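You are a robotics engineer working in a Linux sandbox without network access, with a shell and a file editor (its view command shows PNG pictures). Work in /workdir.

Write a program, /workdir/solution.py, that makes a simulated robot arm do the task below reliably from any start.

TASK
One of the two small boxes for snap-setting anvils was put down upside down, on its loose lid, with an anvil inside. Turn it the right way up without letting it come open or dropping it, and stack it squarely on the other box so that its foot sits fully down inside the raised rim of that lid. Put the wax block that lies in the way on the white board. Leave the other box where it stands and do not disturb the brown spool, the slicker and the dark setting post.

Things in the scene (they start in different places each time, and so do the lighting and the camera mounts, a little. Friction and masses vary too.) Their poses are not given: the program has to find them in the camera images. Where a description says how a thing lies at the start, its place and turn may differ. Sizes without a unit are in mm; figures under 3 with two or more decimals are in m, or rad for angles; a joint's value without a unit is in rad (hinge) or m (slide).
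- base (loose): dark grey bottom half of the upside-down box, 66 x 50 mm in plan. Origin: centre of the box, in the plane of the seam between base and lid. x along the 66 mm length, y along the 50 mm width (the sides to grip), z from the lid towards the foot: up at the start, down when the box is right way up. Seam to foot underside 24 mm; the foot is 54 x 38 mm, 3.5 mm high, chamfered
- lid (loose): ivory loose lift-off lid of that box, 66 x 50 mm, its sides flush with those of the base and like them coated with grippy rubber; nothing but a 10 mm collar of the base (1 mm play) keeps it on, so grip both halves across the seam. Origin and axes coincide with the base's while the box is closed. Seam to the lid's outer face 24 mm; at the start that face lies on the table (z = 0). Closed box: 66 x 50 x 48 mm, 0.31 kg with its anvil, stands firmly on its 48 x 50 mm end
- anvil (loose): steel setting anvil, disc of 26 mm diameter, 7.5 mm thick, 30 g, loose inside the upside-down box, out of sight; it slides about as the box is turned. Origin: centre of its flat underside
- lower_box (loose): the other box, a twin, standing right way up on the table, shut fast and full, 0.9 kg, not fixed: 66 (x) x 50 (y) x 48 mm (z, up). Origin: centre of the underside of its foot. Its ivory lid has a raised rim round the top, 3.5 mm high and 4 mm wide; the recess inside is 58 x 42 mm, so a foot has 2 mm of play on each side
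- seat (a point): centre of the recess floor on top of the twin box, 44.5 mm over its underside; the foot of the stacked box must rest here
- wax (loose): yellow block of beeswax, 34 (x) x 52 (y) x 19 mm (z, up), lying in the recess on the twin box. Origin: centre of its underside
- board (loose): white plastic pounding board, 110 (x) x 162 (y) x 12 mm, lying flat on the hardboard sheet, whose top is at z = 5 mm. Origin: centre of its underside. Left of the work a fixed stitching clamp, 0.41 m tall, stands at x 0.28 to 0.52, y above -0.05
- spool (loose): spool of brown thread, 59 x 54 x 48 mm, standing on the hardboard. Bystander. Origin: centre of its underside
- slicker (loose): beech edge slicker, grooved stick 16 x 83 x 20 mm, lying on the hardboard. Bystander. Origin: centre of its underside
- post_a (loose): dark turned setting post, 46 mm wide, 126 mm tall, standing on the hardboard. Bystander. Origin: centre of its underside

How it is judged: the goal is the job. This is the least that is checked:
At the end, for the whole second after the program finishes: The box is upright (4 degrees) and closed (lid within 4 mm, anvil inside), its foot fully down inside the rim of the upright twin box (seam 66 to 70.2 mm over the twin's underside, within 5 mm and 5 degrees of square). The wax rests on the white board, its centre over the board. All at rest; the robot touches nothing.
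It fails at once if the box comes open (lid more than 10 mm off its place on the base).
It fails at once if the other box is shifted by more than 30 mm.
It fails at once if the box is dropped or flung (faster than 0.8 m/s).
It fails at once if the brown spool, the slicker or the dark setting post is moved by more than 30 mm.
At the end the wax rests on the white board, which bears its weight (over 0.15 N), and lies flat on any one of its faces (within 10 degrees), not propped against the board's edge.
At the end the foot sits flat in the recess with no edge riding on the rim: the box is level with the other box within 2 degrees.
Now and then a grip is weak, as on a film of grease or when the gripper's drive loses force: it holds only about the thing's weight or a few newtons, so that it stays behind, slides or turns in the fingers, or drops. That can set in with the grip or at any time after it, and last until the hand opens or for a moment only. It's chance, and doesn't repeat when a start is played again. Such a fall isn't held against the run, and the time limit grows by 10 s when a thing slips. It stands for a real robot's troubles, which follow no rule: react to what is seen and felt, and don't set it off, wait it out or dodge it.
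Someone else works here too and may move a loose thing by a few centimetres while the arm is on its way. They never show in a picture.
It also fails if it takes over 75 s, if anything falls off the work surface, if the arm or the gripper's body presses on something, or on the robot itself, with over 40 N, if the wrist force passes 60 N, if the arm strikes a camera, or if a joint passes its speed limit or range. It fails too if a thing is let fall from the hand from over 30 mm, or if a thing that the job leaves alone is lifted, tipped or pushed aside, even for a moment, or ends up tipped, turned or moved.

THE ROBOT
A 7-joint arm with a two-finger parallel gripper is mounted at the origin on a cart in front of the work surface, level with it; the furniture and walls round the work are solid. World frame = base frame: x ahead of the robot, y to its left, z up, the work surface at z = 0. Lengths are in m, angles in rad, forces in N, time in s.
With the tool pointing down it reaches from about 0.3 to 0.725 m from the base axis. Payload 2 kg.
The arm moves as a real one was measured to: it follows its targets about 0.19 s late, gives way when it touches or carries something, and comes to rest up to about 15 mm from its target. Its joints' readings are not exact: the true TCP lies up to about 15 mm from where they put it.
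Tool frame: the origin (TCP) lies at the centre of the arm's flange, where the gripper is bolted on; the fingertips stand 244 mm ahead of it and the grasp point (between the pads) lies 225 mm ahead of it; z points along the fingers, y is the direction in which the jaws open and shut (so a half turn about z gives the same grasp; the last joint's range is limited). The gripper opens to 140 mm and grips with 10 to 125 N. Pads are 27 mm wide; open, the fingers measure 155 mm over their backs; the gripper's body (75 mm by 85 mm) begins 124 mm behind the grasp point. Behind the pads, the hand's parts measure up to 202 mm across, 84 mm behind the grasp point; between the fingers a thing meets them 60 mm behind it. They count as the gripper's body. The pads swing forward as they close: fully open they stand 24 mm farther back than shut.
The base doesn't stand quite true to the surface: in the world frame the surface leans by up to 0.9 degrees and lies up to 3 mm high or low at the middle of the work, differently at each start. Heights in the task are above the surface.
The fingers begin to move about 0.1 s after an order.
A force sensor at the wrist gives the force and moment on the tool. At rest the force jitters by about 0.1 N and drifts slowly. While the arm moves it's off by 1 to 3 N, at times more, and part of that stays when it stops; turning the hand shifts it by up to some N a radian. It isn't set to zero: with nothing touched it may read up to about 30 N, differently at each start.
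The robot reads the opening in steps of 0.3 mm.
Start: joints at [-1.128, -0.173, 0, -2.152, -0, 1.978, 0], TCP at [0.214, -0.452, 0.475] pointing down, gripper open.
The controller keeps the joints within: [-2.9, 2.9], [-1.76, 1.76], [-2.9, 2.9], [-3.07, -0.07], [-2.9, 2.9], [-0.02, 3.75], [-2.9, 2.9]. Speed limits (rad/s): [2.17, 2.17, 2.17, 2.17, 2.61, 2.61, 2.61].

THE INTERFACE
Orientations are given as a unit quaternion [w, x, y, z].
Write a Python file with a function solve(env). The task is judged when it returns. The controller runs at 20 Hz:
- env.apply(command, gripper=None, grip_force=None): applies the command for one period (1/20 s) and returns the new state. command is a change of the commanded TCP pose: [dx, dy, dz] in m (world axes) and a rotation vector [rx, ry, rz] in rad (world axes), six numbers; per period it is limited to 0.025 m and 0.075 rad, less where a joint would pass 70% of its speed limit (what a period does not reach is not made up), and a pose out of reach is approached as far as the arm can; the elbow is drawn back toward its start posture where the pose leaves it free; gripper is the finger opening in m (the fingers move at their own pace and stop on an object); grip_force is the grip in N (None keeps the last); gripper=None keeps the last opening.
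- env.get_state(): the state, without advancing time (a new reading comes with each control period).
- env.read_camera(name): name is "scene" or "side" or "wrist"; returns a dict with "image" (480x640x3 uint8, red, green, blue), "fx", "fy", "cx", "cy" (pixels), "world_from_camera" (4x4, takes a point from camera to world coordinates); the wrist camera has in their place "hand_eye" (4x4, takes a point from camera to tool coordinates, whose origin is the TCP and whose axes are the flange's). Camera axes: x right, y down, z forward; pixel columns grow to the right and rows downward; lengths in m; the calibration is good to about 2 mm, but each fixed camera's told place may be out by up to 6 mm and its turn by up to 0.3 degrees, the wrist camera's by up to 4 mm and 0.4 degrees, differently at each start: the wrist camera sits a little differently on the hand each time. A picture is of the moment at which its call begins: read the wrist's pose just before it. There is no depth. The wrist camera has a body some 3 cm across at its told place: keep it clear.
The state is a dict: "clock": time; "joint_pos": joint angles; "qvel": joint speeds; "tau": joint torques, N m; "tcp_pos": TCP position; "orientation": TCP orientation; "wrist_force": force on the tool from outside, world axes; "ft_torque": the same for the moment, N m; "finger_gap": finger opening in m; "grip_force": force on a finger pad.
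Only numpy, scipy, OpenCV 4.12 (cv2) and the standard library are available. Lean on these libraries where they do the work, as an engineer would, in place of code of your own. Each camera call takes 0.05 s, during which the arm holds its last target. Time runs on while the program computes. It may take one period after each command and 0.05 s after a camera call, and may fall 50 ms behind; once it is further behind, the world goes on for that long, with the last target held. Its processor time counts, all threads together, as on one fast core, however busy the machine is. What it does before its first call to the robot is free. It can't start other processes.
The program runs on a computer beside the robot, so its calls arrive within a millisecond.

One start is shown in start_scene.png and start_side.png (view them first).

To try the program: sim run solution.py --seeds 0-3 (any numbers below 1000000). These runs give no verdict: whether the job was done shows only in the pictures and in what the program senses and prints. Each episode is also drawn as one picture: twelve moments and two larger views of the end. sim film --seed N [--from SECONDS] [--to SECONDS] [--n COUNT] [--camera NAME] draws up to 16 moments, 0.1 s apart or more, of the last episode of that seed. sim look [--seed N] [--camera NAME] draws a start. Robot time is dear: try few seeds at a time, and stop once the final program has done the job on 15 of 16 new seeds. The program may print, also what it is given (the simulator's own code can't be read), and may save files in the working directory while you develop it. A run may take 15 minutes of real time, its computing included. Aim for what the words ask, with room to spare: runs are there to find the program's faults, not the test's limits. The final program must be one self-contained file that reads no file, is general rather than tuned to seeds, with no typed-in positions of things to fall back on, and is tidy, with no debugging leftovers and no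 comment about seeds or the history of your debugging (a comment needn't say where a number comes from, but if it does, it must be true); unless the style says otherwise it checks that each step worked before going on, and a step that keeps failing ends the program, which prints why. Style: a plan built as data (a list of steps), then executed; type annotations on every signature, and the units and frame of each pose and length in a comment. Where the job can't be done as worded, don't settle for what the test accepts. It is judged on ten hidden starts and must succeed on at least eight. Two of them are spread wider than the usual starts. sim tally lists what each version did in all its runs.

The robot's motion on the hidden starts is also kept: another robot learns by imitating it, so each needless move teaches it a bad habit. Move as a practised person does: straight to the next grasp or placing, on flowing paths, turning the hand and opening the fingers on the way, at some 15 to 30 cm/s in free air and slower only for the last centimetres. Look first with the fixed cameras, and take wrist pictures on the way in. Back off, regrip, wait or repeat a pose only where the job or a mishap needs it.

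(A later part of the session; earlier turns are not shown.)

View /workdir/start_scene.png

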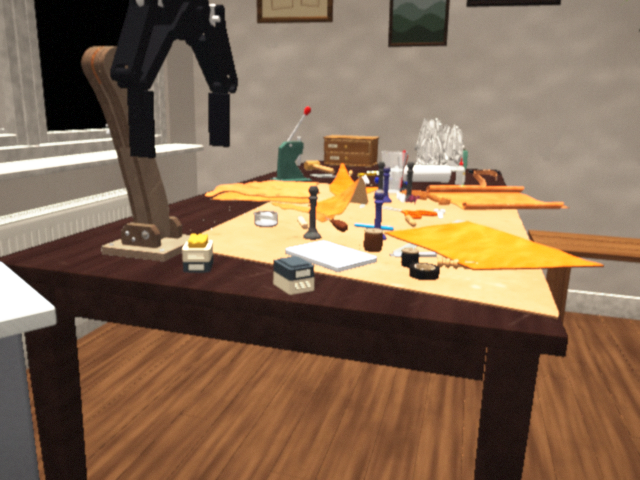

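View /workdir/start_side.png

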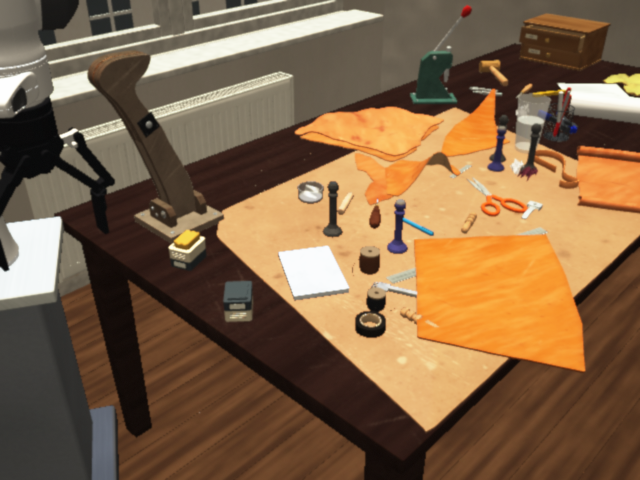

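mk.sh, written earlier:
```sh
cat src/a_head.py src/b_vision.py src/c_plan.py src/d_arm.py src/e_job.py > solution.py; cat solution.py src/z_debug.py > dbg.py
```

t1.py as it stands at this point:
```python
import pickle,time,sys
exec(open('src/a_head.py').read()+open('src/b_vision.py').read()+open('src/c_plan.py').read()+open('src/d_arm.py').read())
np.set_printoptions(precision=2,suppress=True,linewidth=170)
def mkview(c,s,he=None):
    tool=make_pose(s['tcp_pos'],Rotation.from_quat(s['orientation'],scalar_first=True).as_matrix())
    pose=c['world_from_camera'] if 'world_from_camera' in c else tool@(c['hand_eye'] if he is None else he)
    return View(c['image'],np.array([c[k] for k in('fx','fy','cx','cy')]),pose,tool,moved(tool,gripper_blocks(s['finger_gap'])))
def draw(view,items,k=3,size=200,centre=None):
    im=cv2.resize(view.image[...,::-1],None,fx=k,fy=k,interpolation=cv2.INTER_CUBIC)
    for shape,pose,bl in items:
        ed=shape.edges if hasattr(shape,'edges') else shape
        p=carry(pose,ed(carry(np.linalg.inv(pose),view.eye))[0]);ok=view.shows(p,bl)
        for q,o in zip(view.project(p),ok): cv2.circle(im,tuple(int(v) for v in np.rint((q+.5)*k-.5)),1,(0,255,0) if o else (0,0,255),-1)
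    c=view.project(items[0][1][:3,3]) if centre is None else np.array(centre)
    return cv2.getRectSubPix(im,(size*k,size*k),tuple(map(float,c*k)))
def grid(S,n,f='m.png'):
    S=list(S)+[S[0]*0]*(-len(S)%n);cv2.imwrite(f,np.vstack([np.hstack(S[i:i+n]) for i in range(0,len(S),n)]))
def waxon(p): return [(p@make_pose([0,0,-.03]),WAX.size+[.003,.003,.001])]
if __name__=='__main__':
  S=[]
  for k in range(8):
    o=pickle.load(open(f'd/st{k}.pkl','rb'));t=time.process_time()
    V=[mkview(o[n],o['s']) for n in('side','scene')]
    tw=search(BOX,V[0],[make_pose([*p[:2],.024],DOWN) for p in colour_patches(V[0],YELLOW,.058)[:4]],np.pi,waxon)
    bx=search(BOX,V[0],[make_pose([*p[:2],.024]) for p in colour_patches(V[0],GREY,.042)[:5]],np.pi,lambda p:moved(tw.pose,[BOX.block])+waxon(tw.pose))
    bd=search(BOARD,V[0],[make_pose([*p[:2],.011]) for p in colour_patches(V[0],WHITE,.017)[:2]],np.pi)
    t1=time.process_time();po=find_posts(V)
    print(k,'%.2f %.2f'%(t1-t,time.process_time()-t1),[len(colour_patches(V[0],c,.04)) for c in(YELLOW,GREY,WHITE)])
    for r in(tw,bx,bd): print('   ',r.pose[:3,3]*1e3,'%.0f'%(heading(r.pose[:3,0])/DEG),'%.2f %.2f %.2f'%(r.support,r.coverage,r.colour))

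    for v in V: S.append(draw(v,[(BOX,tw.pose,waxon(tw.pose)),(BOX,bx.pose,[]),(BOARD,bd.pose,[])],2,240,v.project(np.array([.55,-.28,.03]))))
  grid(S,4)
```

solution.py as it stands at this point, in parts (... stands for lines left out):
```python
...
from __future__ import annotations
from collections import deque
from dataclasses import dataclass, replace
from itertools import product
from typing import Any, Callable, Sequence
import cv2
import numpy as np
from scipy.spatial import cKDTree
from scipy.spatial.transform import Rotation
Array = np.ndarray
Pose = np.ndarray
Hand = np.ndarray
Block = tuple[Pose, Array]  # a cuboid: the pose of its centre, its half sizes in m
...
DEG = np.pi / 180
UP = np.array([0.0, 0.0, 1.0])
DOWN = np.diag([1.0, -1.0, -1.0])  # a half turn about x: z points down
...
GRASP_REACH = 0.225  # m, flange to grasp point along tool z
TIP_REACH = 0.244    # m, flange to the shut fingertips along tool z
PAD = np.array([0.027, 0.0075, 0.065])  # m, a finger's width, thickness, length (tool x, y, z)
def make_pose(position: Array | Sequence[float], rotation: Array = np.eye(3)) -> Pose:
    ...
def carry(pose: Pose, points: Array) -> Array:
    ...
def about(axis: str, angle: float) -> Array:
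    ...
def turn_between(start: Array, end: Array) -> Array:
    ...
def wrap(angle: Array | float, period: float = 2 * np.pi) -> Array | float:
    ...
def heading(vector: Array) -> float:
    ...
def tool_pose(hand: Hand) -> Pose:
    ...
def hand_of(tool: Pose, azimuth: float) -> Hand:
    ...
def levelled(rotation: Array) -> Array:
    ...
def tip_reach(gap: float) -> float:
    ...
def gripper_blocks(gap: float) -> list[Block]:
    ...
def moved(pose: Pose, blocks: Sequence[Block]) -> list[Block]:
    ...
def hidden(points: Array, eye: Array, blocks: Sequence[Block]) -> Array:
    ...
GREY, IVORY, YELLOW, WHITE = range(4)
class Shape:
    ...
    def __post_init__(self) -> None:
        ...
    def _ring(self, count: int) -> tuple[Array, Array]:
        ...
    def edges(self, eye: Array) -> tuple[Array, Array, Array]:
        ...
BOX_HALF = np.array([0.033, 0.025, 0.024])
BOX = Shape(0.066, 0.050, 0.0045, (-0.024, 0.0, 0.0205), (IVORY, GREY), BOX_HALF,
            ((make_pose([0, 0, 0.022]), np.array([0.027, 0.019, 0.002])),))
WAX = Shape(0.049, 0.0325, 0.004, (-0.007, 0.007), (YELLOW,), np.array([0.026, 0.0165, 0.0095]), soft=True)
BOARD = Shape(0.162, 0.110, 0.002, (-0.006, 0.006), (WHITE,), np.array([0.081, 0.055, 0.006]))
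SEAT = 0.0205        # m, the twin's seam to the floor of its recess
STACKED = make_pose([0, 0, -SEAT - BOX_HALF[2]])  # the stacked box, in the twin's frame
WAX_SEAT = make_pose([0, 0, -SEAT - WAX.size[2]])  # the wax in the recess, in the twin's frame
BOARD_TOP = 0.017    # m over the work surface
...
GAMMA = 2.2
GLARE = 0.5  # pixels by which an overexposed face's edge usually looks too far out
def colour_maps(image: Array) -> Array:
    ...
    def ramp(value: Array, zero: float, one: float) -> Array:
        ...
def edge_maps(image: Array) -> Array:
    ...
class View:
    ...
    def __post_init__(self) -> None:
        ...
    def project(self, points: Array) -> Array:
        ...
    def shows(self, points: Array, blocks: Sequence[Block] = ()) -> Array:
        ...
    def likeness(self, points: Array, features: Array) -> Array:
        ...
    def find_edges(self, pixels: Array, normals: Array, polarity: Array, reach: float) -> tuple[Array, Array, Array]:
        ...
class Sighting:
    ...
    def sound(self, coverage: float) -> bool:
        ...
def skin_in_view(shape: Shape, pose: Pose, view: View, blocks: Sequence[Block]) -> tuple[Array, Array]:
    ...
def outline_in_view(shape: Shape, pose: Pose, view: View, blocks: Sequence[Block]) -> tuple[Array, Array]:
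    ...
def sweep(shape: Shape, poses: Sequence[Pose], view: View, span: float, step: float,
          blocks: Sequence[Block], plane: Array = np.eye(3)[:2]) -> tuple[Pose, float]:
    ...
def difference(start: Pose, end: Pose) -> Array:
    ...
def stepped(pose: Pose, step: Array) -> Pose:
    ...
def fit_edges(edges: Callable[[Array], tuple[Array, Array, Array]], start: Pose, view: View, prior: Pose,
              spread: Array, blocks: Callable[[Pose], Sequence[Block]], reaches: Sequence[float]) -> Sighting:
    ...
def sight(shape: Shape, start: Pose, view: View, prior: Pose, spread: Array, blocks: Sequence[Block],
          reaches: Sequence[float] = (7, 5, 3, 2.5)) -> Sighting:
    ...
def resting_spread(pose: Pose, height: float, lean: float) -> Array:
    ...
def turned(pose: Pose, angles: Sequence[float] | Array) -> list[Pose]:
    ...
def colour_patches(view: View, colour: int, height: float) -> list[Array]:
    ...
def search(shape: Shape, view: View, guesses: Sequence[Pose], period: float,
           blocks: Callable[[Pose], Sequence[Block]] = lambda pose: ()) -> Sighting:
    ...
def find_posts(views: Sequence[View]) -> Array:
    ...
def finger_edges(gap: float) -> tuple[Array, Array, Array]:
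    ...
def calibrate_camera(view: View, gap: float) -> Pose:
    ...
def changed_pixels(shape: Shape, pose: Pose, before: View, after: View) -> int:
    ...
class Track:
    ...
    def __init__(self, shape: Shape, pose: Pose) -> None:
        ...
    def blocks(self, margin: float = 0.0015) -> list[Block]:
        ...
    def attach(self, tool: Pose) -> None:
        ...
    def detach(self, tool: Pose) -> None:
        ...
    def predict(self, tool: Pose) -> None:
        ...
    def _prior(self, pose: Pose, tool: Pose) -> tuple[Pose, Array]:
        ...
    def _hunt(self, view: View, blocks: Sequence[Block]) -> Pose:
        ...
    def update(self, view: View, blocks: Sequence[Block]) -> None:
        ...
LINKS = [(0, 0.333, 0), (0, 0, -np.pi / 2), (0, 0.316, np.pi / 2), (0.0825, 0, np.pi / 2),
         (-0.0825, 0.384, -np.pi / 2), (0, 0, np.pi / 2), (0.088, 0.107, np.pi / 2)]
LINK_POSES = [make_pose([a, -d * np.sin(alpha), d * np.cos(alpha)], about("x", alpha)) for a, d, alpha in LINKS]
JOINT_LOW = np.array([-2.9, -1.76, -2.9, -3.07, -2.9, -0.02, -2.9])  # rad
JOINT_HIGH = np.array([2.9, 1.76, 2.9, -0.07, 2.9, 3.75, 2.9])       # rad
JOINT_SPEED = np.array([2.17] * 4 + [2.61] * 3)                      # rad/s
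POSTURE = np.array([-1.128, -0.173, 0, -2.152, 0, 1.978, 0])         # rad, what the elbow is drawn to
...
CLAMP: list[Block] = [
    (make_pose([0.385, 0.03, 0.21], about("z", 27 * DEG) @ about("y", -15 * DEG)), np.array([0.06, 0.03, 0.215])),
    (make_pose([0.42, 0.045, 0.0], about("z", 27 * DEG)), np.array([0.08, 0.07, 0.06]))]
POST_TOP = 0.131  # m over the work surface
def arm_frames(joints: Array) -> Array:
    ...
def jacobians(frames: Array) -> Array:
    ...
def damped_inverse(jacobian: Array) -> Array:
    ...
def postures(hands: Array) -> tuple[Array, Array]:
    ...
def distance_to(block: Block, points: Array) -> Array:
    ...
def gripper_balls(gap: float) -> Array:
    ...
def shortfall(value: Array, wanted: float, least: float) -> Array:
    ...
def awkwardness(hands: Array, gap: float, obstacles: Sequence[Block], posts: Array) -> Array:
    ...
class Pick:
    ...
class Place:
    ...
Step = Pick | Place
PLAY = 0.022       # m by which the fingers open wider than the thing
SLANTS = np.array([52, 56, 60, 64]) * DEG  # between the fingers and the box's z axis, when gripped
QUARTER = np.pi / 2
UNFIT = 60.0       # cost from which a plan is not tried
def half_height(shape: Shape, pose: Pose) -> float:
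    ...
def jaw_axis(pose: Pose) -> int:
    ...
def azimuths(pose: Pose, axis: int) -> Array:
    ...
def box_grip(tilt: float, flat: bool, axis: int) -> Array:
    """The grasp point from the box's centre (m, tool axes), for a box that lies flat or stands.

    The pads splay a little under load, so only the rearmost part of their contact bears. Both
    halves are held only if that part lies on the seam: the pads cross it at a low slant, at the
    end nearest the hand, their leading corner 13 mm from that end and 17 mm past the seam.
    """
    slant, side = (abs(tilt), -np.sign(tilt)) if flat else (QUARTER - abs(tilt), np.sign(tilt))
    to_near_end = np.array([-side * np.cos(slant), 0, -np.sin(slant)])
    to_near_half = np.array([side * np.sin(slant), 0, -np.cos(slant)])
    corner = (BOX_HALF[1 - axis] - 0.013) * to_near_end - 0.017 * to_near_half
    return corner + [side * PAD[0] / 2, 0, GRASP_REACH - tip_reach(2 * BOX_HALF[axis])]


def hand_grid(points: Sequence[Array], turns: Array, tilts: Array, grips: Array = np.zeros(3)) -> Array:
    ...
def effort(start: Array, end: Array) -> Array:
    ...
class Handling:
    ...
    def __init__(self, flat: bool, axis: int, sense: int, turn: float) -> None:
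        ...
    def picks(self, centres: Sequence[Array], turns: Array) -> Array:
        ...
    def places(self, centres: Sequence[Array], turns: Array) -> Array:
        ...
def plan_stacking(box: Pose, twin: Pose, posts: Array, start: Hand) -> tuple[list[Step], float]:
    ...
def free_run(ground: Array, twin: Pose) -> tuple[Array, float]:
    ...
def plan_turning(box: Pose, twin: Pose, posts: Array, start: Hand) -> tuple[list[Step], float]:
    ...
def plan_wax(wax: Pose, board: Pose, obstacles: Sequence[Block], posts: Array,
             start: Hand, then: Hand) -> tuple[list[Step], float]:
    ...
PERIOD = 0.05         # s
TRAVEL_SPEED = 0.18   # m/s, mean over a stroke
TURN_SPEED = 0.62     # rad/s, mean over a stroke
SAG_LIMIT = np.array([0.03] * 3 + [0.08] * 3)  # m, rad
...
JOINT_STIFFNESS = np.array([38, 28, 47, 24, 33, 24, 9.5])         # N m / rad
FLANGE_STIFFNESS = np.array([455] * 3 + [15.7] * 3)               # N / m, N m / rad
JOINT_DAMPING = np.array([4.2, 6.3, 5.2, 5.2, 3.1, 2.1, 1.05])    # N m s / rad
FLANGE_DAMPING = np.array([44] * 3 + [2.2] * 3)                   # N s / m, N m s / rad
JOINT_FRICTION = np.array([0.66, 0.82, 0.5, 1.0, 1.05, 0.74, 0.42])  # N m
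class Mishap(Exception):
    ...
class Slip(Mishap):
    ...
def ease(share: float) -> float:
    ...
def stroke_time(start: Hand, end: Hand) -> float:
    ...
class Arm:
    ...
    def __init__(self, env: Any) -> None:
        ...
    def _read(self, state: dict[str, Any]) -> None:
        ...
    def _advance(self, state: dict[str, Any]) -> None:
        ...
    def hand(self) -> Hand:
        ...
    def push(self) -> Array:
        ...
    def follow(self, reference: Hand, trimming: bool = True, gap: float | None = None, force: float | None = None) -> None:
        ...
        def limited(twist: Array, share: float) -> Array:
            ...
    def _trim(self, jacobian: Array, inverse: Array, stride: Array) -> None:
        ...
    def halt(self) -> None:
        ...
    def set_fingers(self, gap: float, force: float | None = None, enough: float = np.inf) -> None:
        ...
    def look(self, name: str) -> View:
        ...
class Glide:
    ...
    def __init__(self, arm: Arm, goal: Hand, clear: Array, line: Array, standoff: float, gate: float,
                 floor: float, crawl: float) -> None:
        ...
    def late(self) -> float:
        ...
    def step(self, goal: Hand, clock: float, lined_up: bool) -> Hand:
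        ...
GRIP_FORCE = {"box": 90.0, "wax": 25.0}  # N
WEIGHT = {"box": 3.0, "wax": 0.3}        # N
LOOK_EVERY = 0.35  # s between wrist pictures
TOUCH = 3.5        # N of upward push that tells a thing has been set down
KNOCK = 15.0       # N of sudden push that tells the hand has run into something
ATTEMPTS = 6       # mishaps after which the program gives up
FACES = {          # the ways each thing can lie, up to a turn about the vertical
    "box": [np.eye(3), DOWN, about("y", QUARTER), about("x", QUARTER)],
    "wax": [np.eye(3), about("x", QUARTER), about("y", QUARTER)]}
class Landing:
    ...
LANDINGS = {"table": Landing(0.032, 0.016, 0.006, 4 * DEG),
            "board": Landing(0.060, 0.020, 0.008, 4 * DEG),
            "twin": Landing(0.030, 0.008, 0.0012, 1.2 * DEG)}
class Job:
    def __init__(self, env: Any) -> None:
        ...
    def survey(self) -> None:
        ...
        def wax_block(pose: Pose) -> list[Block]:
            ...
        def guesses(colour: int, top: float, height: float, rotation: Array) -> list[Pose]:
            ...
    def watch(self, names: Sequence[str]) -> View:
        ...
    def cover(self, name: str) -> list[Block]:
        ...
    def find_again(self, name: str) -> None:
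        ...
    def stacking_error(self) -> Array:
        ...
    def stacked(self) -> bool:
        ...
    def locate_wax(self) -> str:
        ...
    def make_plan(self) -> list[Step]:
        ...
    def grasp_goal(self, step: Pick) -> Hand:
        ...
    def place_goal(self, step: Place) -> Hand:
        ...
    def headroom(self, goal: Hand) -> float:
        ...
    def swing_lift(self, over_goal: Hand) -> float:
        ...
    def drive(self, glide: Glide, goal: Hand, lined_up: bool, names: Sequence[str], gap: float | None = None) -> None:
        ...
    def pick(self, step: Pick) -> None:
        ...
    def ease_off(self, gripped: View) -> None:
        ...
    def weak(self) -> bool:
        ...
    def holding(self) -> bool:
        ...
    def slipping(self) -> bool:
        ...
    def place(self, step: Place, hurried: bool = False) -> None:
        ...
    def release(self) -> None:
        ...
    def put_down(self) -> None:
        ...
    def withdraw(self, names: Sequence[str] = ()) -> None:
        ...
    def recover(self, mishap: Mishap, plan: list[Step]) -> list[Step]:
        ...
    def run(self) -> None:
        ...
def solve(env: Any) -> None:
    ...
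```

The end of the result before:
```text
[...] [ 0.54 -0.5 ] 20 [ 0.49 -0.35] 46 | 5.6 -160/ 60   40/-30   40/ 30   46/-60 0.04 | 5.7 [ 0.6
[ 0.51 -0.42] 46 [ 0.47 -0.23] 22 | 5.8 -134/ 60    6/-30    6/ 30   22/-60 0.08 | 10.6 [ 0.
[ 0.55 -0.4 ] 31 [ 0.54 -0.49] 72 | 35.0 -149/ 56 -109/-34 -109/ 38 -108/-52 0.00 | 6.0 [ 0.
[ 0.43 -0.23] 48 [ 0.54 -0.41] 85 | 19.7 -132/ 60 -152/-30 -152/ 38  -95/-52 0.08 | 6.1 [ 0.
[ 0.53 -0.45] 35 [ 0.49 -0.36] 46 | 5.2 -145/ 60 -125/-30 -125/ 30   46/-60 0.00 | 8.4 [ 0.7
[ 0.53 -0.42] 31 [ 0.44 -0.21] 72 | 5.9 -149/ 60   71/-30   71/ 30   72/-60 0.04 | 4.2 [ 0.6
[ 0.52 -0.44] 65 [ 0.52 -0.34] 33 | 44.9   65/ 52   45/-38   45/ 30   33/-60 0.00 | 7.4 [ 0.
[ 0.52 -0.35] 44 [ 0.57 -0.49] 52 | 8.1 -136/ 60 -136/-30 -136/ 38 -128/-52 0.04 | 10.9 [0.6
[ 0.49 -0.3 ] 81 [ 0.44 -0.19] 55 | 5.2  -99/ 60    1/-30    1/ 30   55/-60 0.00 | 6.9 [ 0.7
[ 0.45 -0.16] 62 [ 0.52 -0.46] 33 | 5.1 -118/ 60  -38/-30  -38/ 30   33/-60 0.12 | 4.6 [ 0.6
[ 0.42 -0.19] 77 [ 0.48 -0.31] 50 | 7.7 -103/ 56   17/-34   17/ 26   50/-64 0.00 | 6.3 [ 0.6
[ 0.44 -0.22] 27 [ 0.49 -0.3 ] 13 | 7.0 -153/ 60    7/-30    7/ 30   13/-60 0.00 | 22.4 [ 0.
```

```bash
cd /workdir; cat > t7.py <<'E'
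from t1 import *
two=Handling(False,1,1,QUARTER);one=Handling(True,1,1,QUARTER)
for p in ([.55,-.46],[.535,-.44],[.57,-.49],[.49,-.35]):
  for yaw in (40,50,60,70,80,90):
    H=two.places([np.r_[p,.0685]],np.array([yaw,yaw-180])*DEG)[0][:,1];q,m=postures(H);c=awkwardness(H,.072,[],np.zeros((0,2)))
    H1=one.picks([np.r_[p,.024]],np.array([yaw,yaw-180])*DEG)[0][:,1];q1,m1=postures(H1);c1=awkwardness(H1,.072,[],np.zeros((0,2)))
    i=c.argmin();j=c1.argmin()
    print(p,yaw,'place',c,q[i],'%.3f'%m[i],'pick',c1,q1[j],'%.3f'%m1[j])
E
python3 t7.py
```

```text
[0.55, -0.46] 40 place [  0.   461.86] [-1.36  0.92  0.38 -1.36  0.69  1.9  -2.13] 0.000 pick [552.44   0.  ] [-1.36  1.01  0.38 -1.32  0.67  1.93  0.98] 0.000
[0.55, -0.46] 50 place [1.05 2.57] [-1.29  1.14  0.38 -0.95  0.55  1.64 -2.09] 0.000 pick [2.59 1.36] [-1.28  1.23  0.38 -0.9   0.53  1.66  1.03] 0.000
[0.55, -0.46] 60 place [440.28  19.92] [-0.03  0.92 -0.38 -1.35 -0.69  1.89  2.13] 0.000 pick [ 15.98 528.3 ] [-0.04  1.01 -0.38 -1.32 -0.67  1.93 -0.98] 0.000
[0.55, -0.46] 70 place [2002.72   23.99] [ 0.01  0.78 -0.4  -1.63 -0.84  2.1   2.17] 0.000 pick [  32.46 2137.37] [ 0.01  0.87 -0.41 -1.6  -0.82  2.14 -0.94] 0.000
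[0.55, -0.46] 80 place [4112.34    9.84] [ 0.03  0.66 -0.42 -1.84 -1.04  2.28  2.22] 0.000 pick [  31.28 4247.11] [ 0.05  0.76 -0.45 -1.81 -1.02  2.33 -0.87] 0.000
[0.55, -0.46] 90 place [6392.51    1.92] [ 0.03  0.56 -0.46 -1.99 -1.27  2.44  2.3 ] 0.000 pick [  20.13 6521.13] [ 0.09  0.69 -0.53 -1.96 -1.25  2.51 -0.77] 0.000
[0.535, -0.44] 40 place [ 0.   68.41] [-1.38  0.84  0.37 -1.5   0.73  1.93 -2.18] 0.000 pick [388.96   0.  ] [-1.38  0.93  0.38 -1.47  0.71  1.97  0.93] 0.000
[0.535, -0.44] 50 place [ 0.21 10.18] [-1.32  1.01  0.36 -1.17  0.59  1.71 -2.15] 0.000 pick [6.77 0.3 ] [-1.31  1.1   0.36 -1.14  0.57  1.74  0.96] 0.000
[0.535, -0.44] 60 place [30.07 29.  ] [-0.    0.86 -0.37 -1.46 -0.71  1.9   2.18] 0.000 pick [27.59 50.04] [-0.01  0.94 -0.38 -1.43 -0.69  1.95 -0.93] 0.000
[0.535, -0.44] 70 place [1064.34   22.11] [ 0.03  0.72 -0.38 -1.71 -0.87  2.09  2.22] 0.000 pick [  39.31 1176.66] [ 0.04  0.81 -0.4  -1.69 -0.85  2.14 -0.89] 0.000
[0.535, -0.44] 80 place [2801.05    8.29] [ 0.05  0.6  -0.4  -1.91 -1.07  2.26  2.27] 0.000 pick [  28.56 2925.78] [ 0.07  0.71 -0.44 -1.88 -1.05  2.32 -0.82] 0.000
[0.535, -0.44] 90 place [4786.22   10.07] [ 0.04  0.51 -0.44 -2.07 -1.31  2.4   2.35] 0.000 pick [  13.6  4905.48] [ 0.1   0.64 -0.5  -2.03 -1.29  2.48 -0.72] 0.000
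[0.57, -0.49] 40 place [   0.39 1300.32] [-1.33  1.06  0.4  -1.11  0.63  1.82 -2.04] 0.000 pick [1438.23    0.55] [-1.32  1.15  0.4  -1.06  0.61  1.85  1.07] 0.000
[0.57, -0.49] 50 place [344.4   78.37] [-0.17  1.39 -0.51 -0.53 -0.4   1.51  1.95] 0.010 pick [254.47 260.2 ] [-0.17  1.47 -0.56 -0.49 -0.33  1.54 -1.17] 0.021
[0.57, -0.49] 60 place [1551.41    2.74] [-0.08  1.03 -0.4  -1.16 -0.65  1.86  2.05] 0.000 pick [   2.   1694.75] [-0.09  1.12 -0.4  -1.12 -0.63  1.89 -1.06] 0.000
[0.57, -0.49] 70 place [3781.26   17.85] [-0.04  0.86 -0.41 -1.49 -0.8   2.1   2.1 ] 0.000 pick [  16.34 3936.15] [-0.03  0.95 -0.42 -1.46 -0.78  2.14 -1.01] 0.000
[0.57, -0.49] 80 place [6409.65   13.66] [-0.01  0.74 -0.44 -1.72 -0.99  2.3   2.15] 0.000 pick [  26.1  6557.84] [ 0.01  0.84 -0.47 -1.69 -0.96  2.35 -0.95] 0.000
[0.57, -0.49] 90 place [9107.86    1.92] [ 0.01  0.64 -0.5  -1.89 -1.21  2.48  2.23] 0.000 pick [  24.33 9252.24] [ 0.06  0.77 -0.56 -1.86 -1.18  2.55 -0.86] 0.000
[0.49, -0.35] 40 place [ 0.   33.53] [-1.38  0.56  0.33 -1.94  0.89  2.01 -2.37] 0.000 pick [29.68  0.  ] [-1.4   0.66  0.35 -1.92  0.87  2.08  0.73] 0.000
[0.49, -0.35] 50 place [ 0.   44.52] [-1.35  0.68  0.32 -1.73  0.73  1.87 -2.34] 0.000 pick [54.54  0.  ] [-1.35  0.77  0.33 -1.71  0.71  1.92  0.77] 0.000
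[0.49, -0.35] 60 place [ 0.   31.83] [-1.3   0.82  0.31 -1.49  0.6   1.7  -2.33] 0.000 pick [48.05  0.  ] [-1.29  0.9   0.32 -1.47  0.58  1.75  0.78] 0.000
[0.49, -0.35] 70 place [ 0.15 47.46] [-1.23  0.97  0.31 -1.2   0.49  1.51 -2.33] 0.000 pick [46.57  0.21] [-1.22  1.05  0.3  -1.17  0.47  1.55  0.79] 0.000
[0.49, -0.35] 80 place [ 6.18 41.91] [-1.13  1.23  0.32 -0.73  0.39  1.24 -2.31] 0.000 pick [59.04 11.16] [-1.12  1.33  0.32 -0.65  0.37  1.26  0.81] 0.000
[0.49, -0.35] 90 place [512.93  29.38] [ 0.12  0.34 -0.33 -2.29 -1.33  2.26  2.48] 0.000 pick [ 57.2  580.66] [ 0.18  0.47 -0.4  -2.25 -1.33  2.33 -0.58] 0.000
```

```bash
cd /workdir; python3 - <<'E'
s=open('src/c_plan.py').read()
s=s.replace("(BOX_HALF[1 - axis] - 0.013) * to_near_end","(BOX_HALF[1 - axis] - 0.009 * np.tan(slant)) * to_near_end").replace("their leading corner 13 mm from that end and 17 mm past the seam.","where their edge lies 8 mm past the seam and their leading corner 17 mm.")
open('src/c_plan.py','w').write(s)
E
sh mk.sh; cat > p2tail.py <<'E'

def solve(env):
    np.set_printoptions(precision=1,suppress=True)
    j=Job(env);j.survey();j.watch(['twin']);a=j.arm;b=j.things['box']
    def hold(ref,n,trim=True):
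        for _ in range(n): a.follow(ref,trim)
    try:
        j.pick(Pick('box',73*DEG,45*DEG));j.place(Place('box','table',53*DEG,-45*DEG,(-.02,.07)))
        j.pick(Pick('box',53*DEG,30*DEG));j.place(Place('box','table',43*DEG,-60*DEG))
        for tilt,force in TESTS:
            GRIP_FORCE['box']=force;print(tilt,force)
            try: j.pick(Pick('box',43*DEG,tilt*DEG))
            except Slip as e: print(e)
            j.put_down()
    except Mishap as e: print(e)
TESTS=[(-50,30),(-50,120),(-45,120),(-45,60),(-45,25),(-40,120),(-40,60),(-35,120),(-35,60),(-30,120)]
E
cat solution.py p2tail.py src/z_debug.py > p2.py; sim run p2.py --seeds 1
```

```text
seed 1: ran (46.57 s, 0.32 s of it while the program computed)
  peaks (forces smoothed over 0.04 s; joint_speed as a share of its limit): {'wrist_N': 20.93, 'joint_speed': 0.46}
  printed:
    0.32 pick box  73/45 
       changed 9 gap 47.7 l0 -12.3 bite 8.9
    8.18 place box table 53/-45 
    11.07 release  
    11.28 pick box  53/30 
       changed 0 gap 47.4 l0 9.3 bite -4.3
    15.82 place box table 43/-60 
    19.73 release  
    -50 30
    19.93 pick box  43/-50 
       changed 47 gap 49.0 l0 13.5 bite -4.8
    22.07 put_down  
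    22.07 place box table 42/-50 
    22.68 release  
    -50 120
    22.88 pick box  43/-50 
       changed 337 gap 45.8 l0 15.0 bite -5.6
    the box does not come along whole
    23.98 put_down  
    23.98 place box table 42/-50 
    24.62 release  
    -45 120
    24.82 pick box  43/-45 
       changed 0 gap 45.5 l0 20.2 bite -7.9
    26.62 put_down  
    26.62 place box table 42/-45 
    27.23 release  
    -45 60
    27.43 pick box  43/-45 
       changed 0 gap 47.7 l0 19.1 bite -5.2
    28.43 put_down  
    28.43 place box table 41/-45 
    29.18 release  
    -45 25
    29.38 pick box  43/-45 
       changed 413 gap 49.0 l0 13.1 bite -6.2
    the box does not come along whole
    31.12 put_down  
    31.12 place box table 40/-45 
    31.88 release  
    -40 120
    32.08 pick box  43/-40 
       changed 26 gap 45.8 l0 20.2 bite -6.9
    33.98 put_down  
    33.98 place box table 39/-40 
    34.73 release  
    -40 60
    34.92 pick box  43/-40 
       changed 0 gap 48.0 l0 17.9 bite -5.3
    36.48 put_down  
    36.48 place box table 39/-42 
    37.02 release  
    -35 120
    37.23 pick box  43/-35 
       changed 71 gap 45.8 l0 24.0 bite -4.9
    39.02 put_down  
    39.02 place box table 38/-35 
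    39.67 release  
    -35 60
    39.88 pick box  43/-35 
       changed 116 gap 48.0 l0 19.1 bite -3.2
    the box does not come along whole
    41.58 put_down  
    41.58 place box table 37/-35 
    42.17 release  
    -30 120
    42.38 pick box  43/-30 
       changed 73 gap 46.1 l0 22.8 bite -3.4
    44.23 put_down  
    44.23 place box table 37/-30 
    44.83 release  
    end 45.0 [-67.  122.4  43.6  -0.2   0.   12.3]
    log 2
seed 1 drawn, picture: /workdir/pics/film_16_1.png
1 run
```

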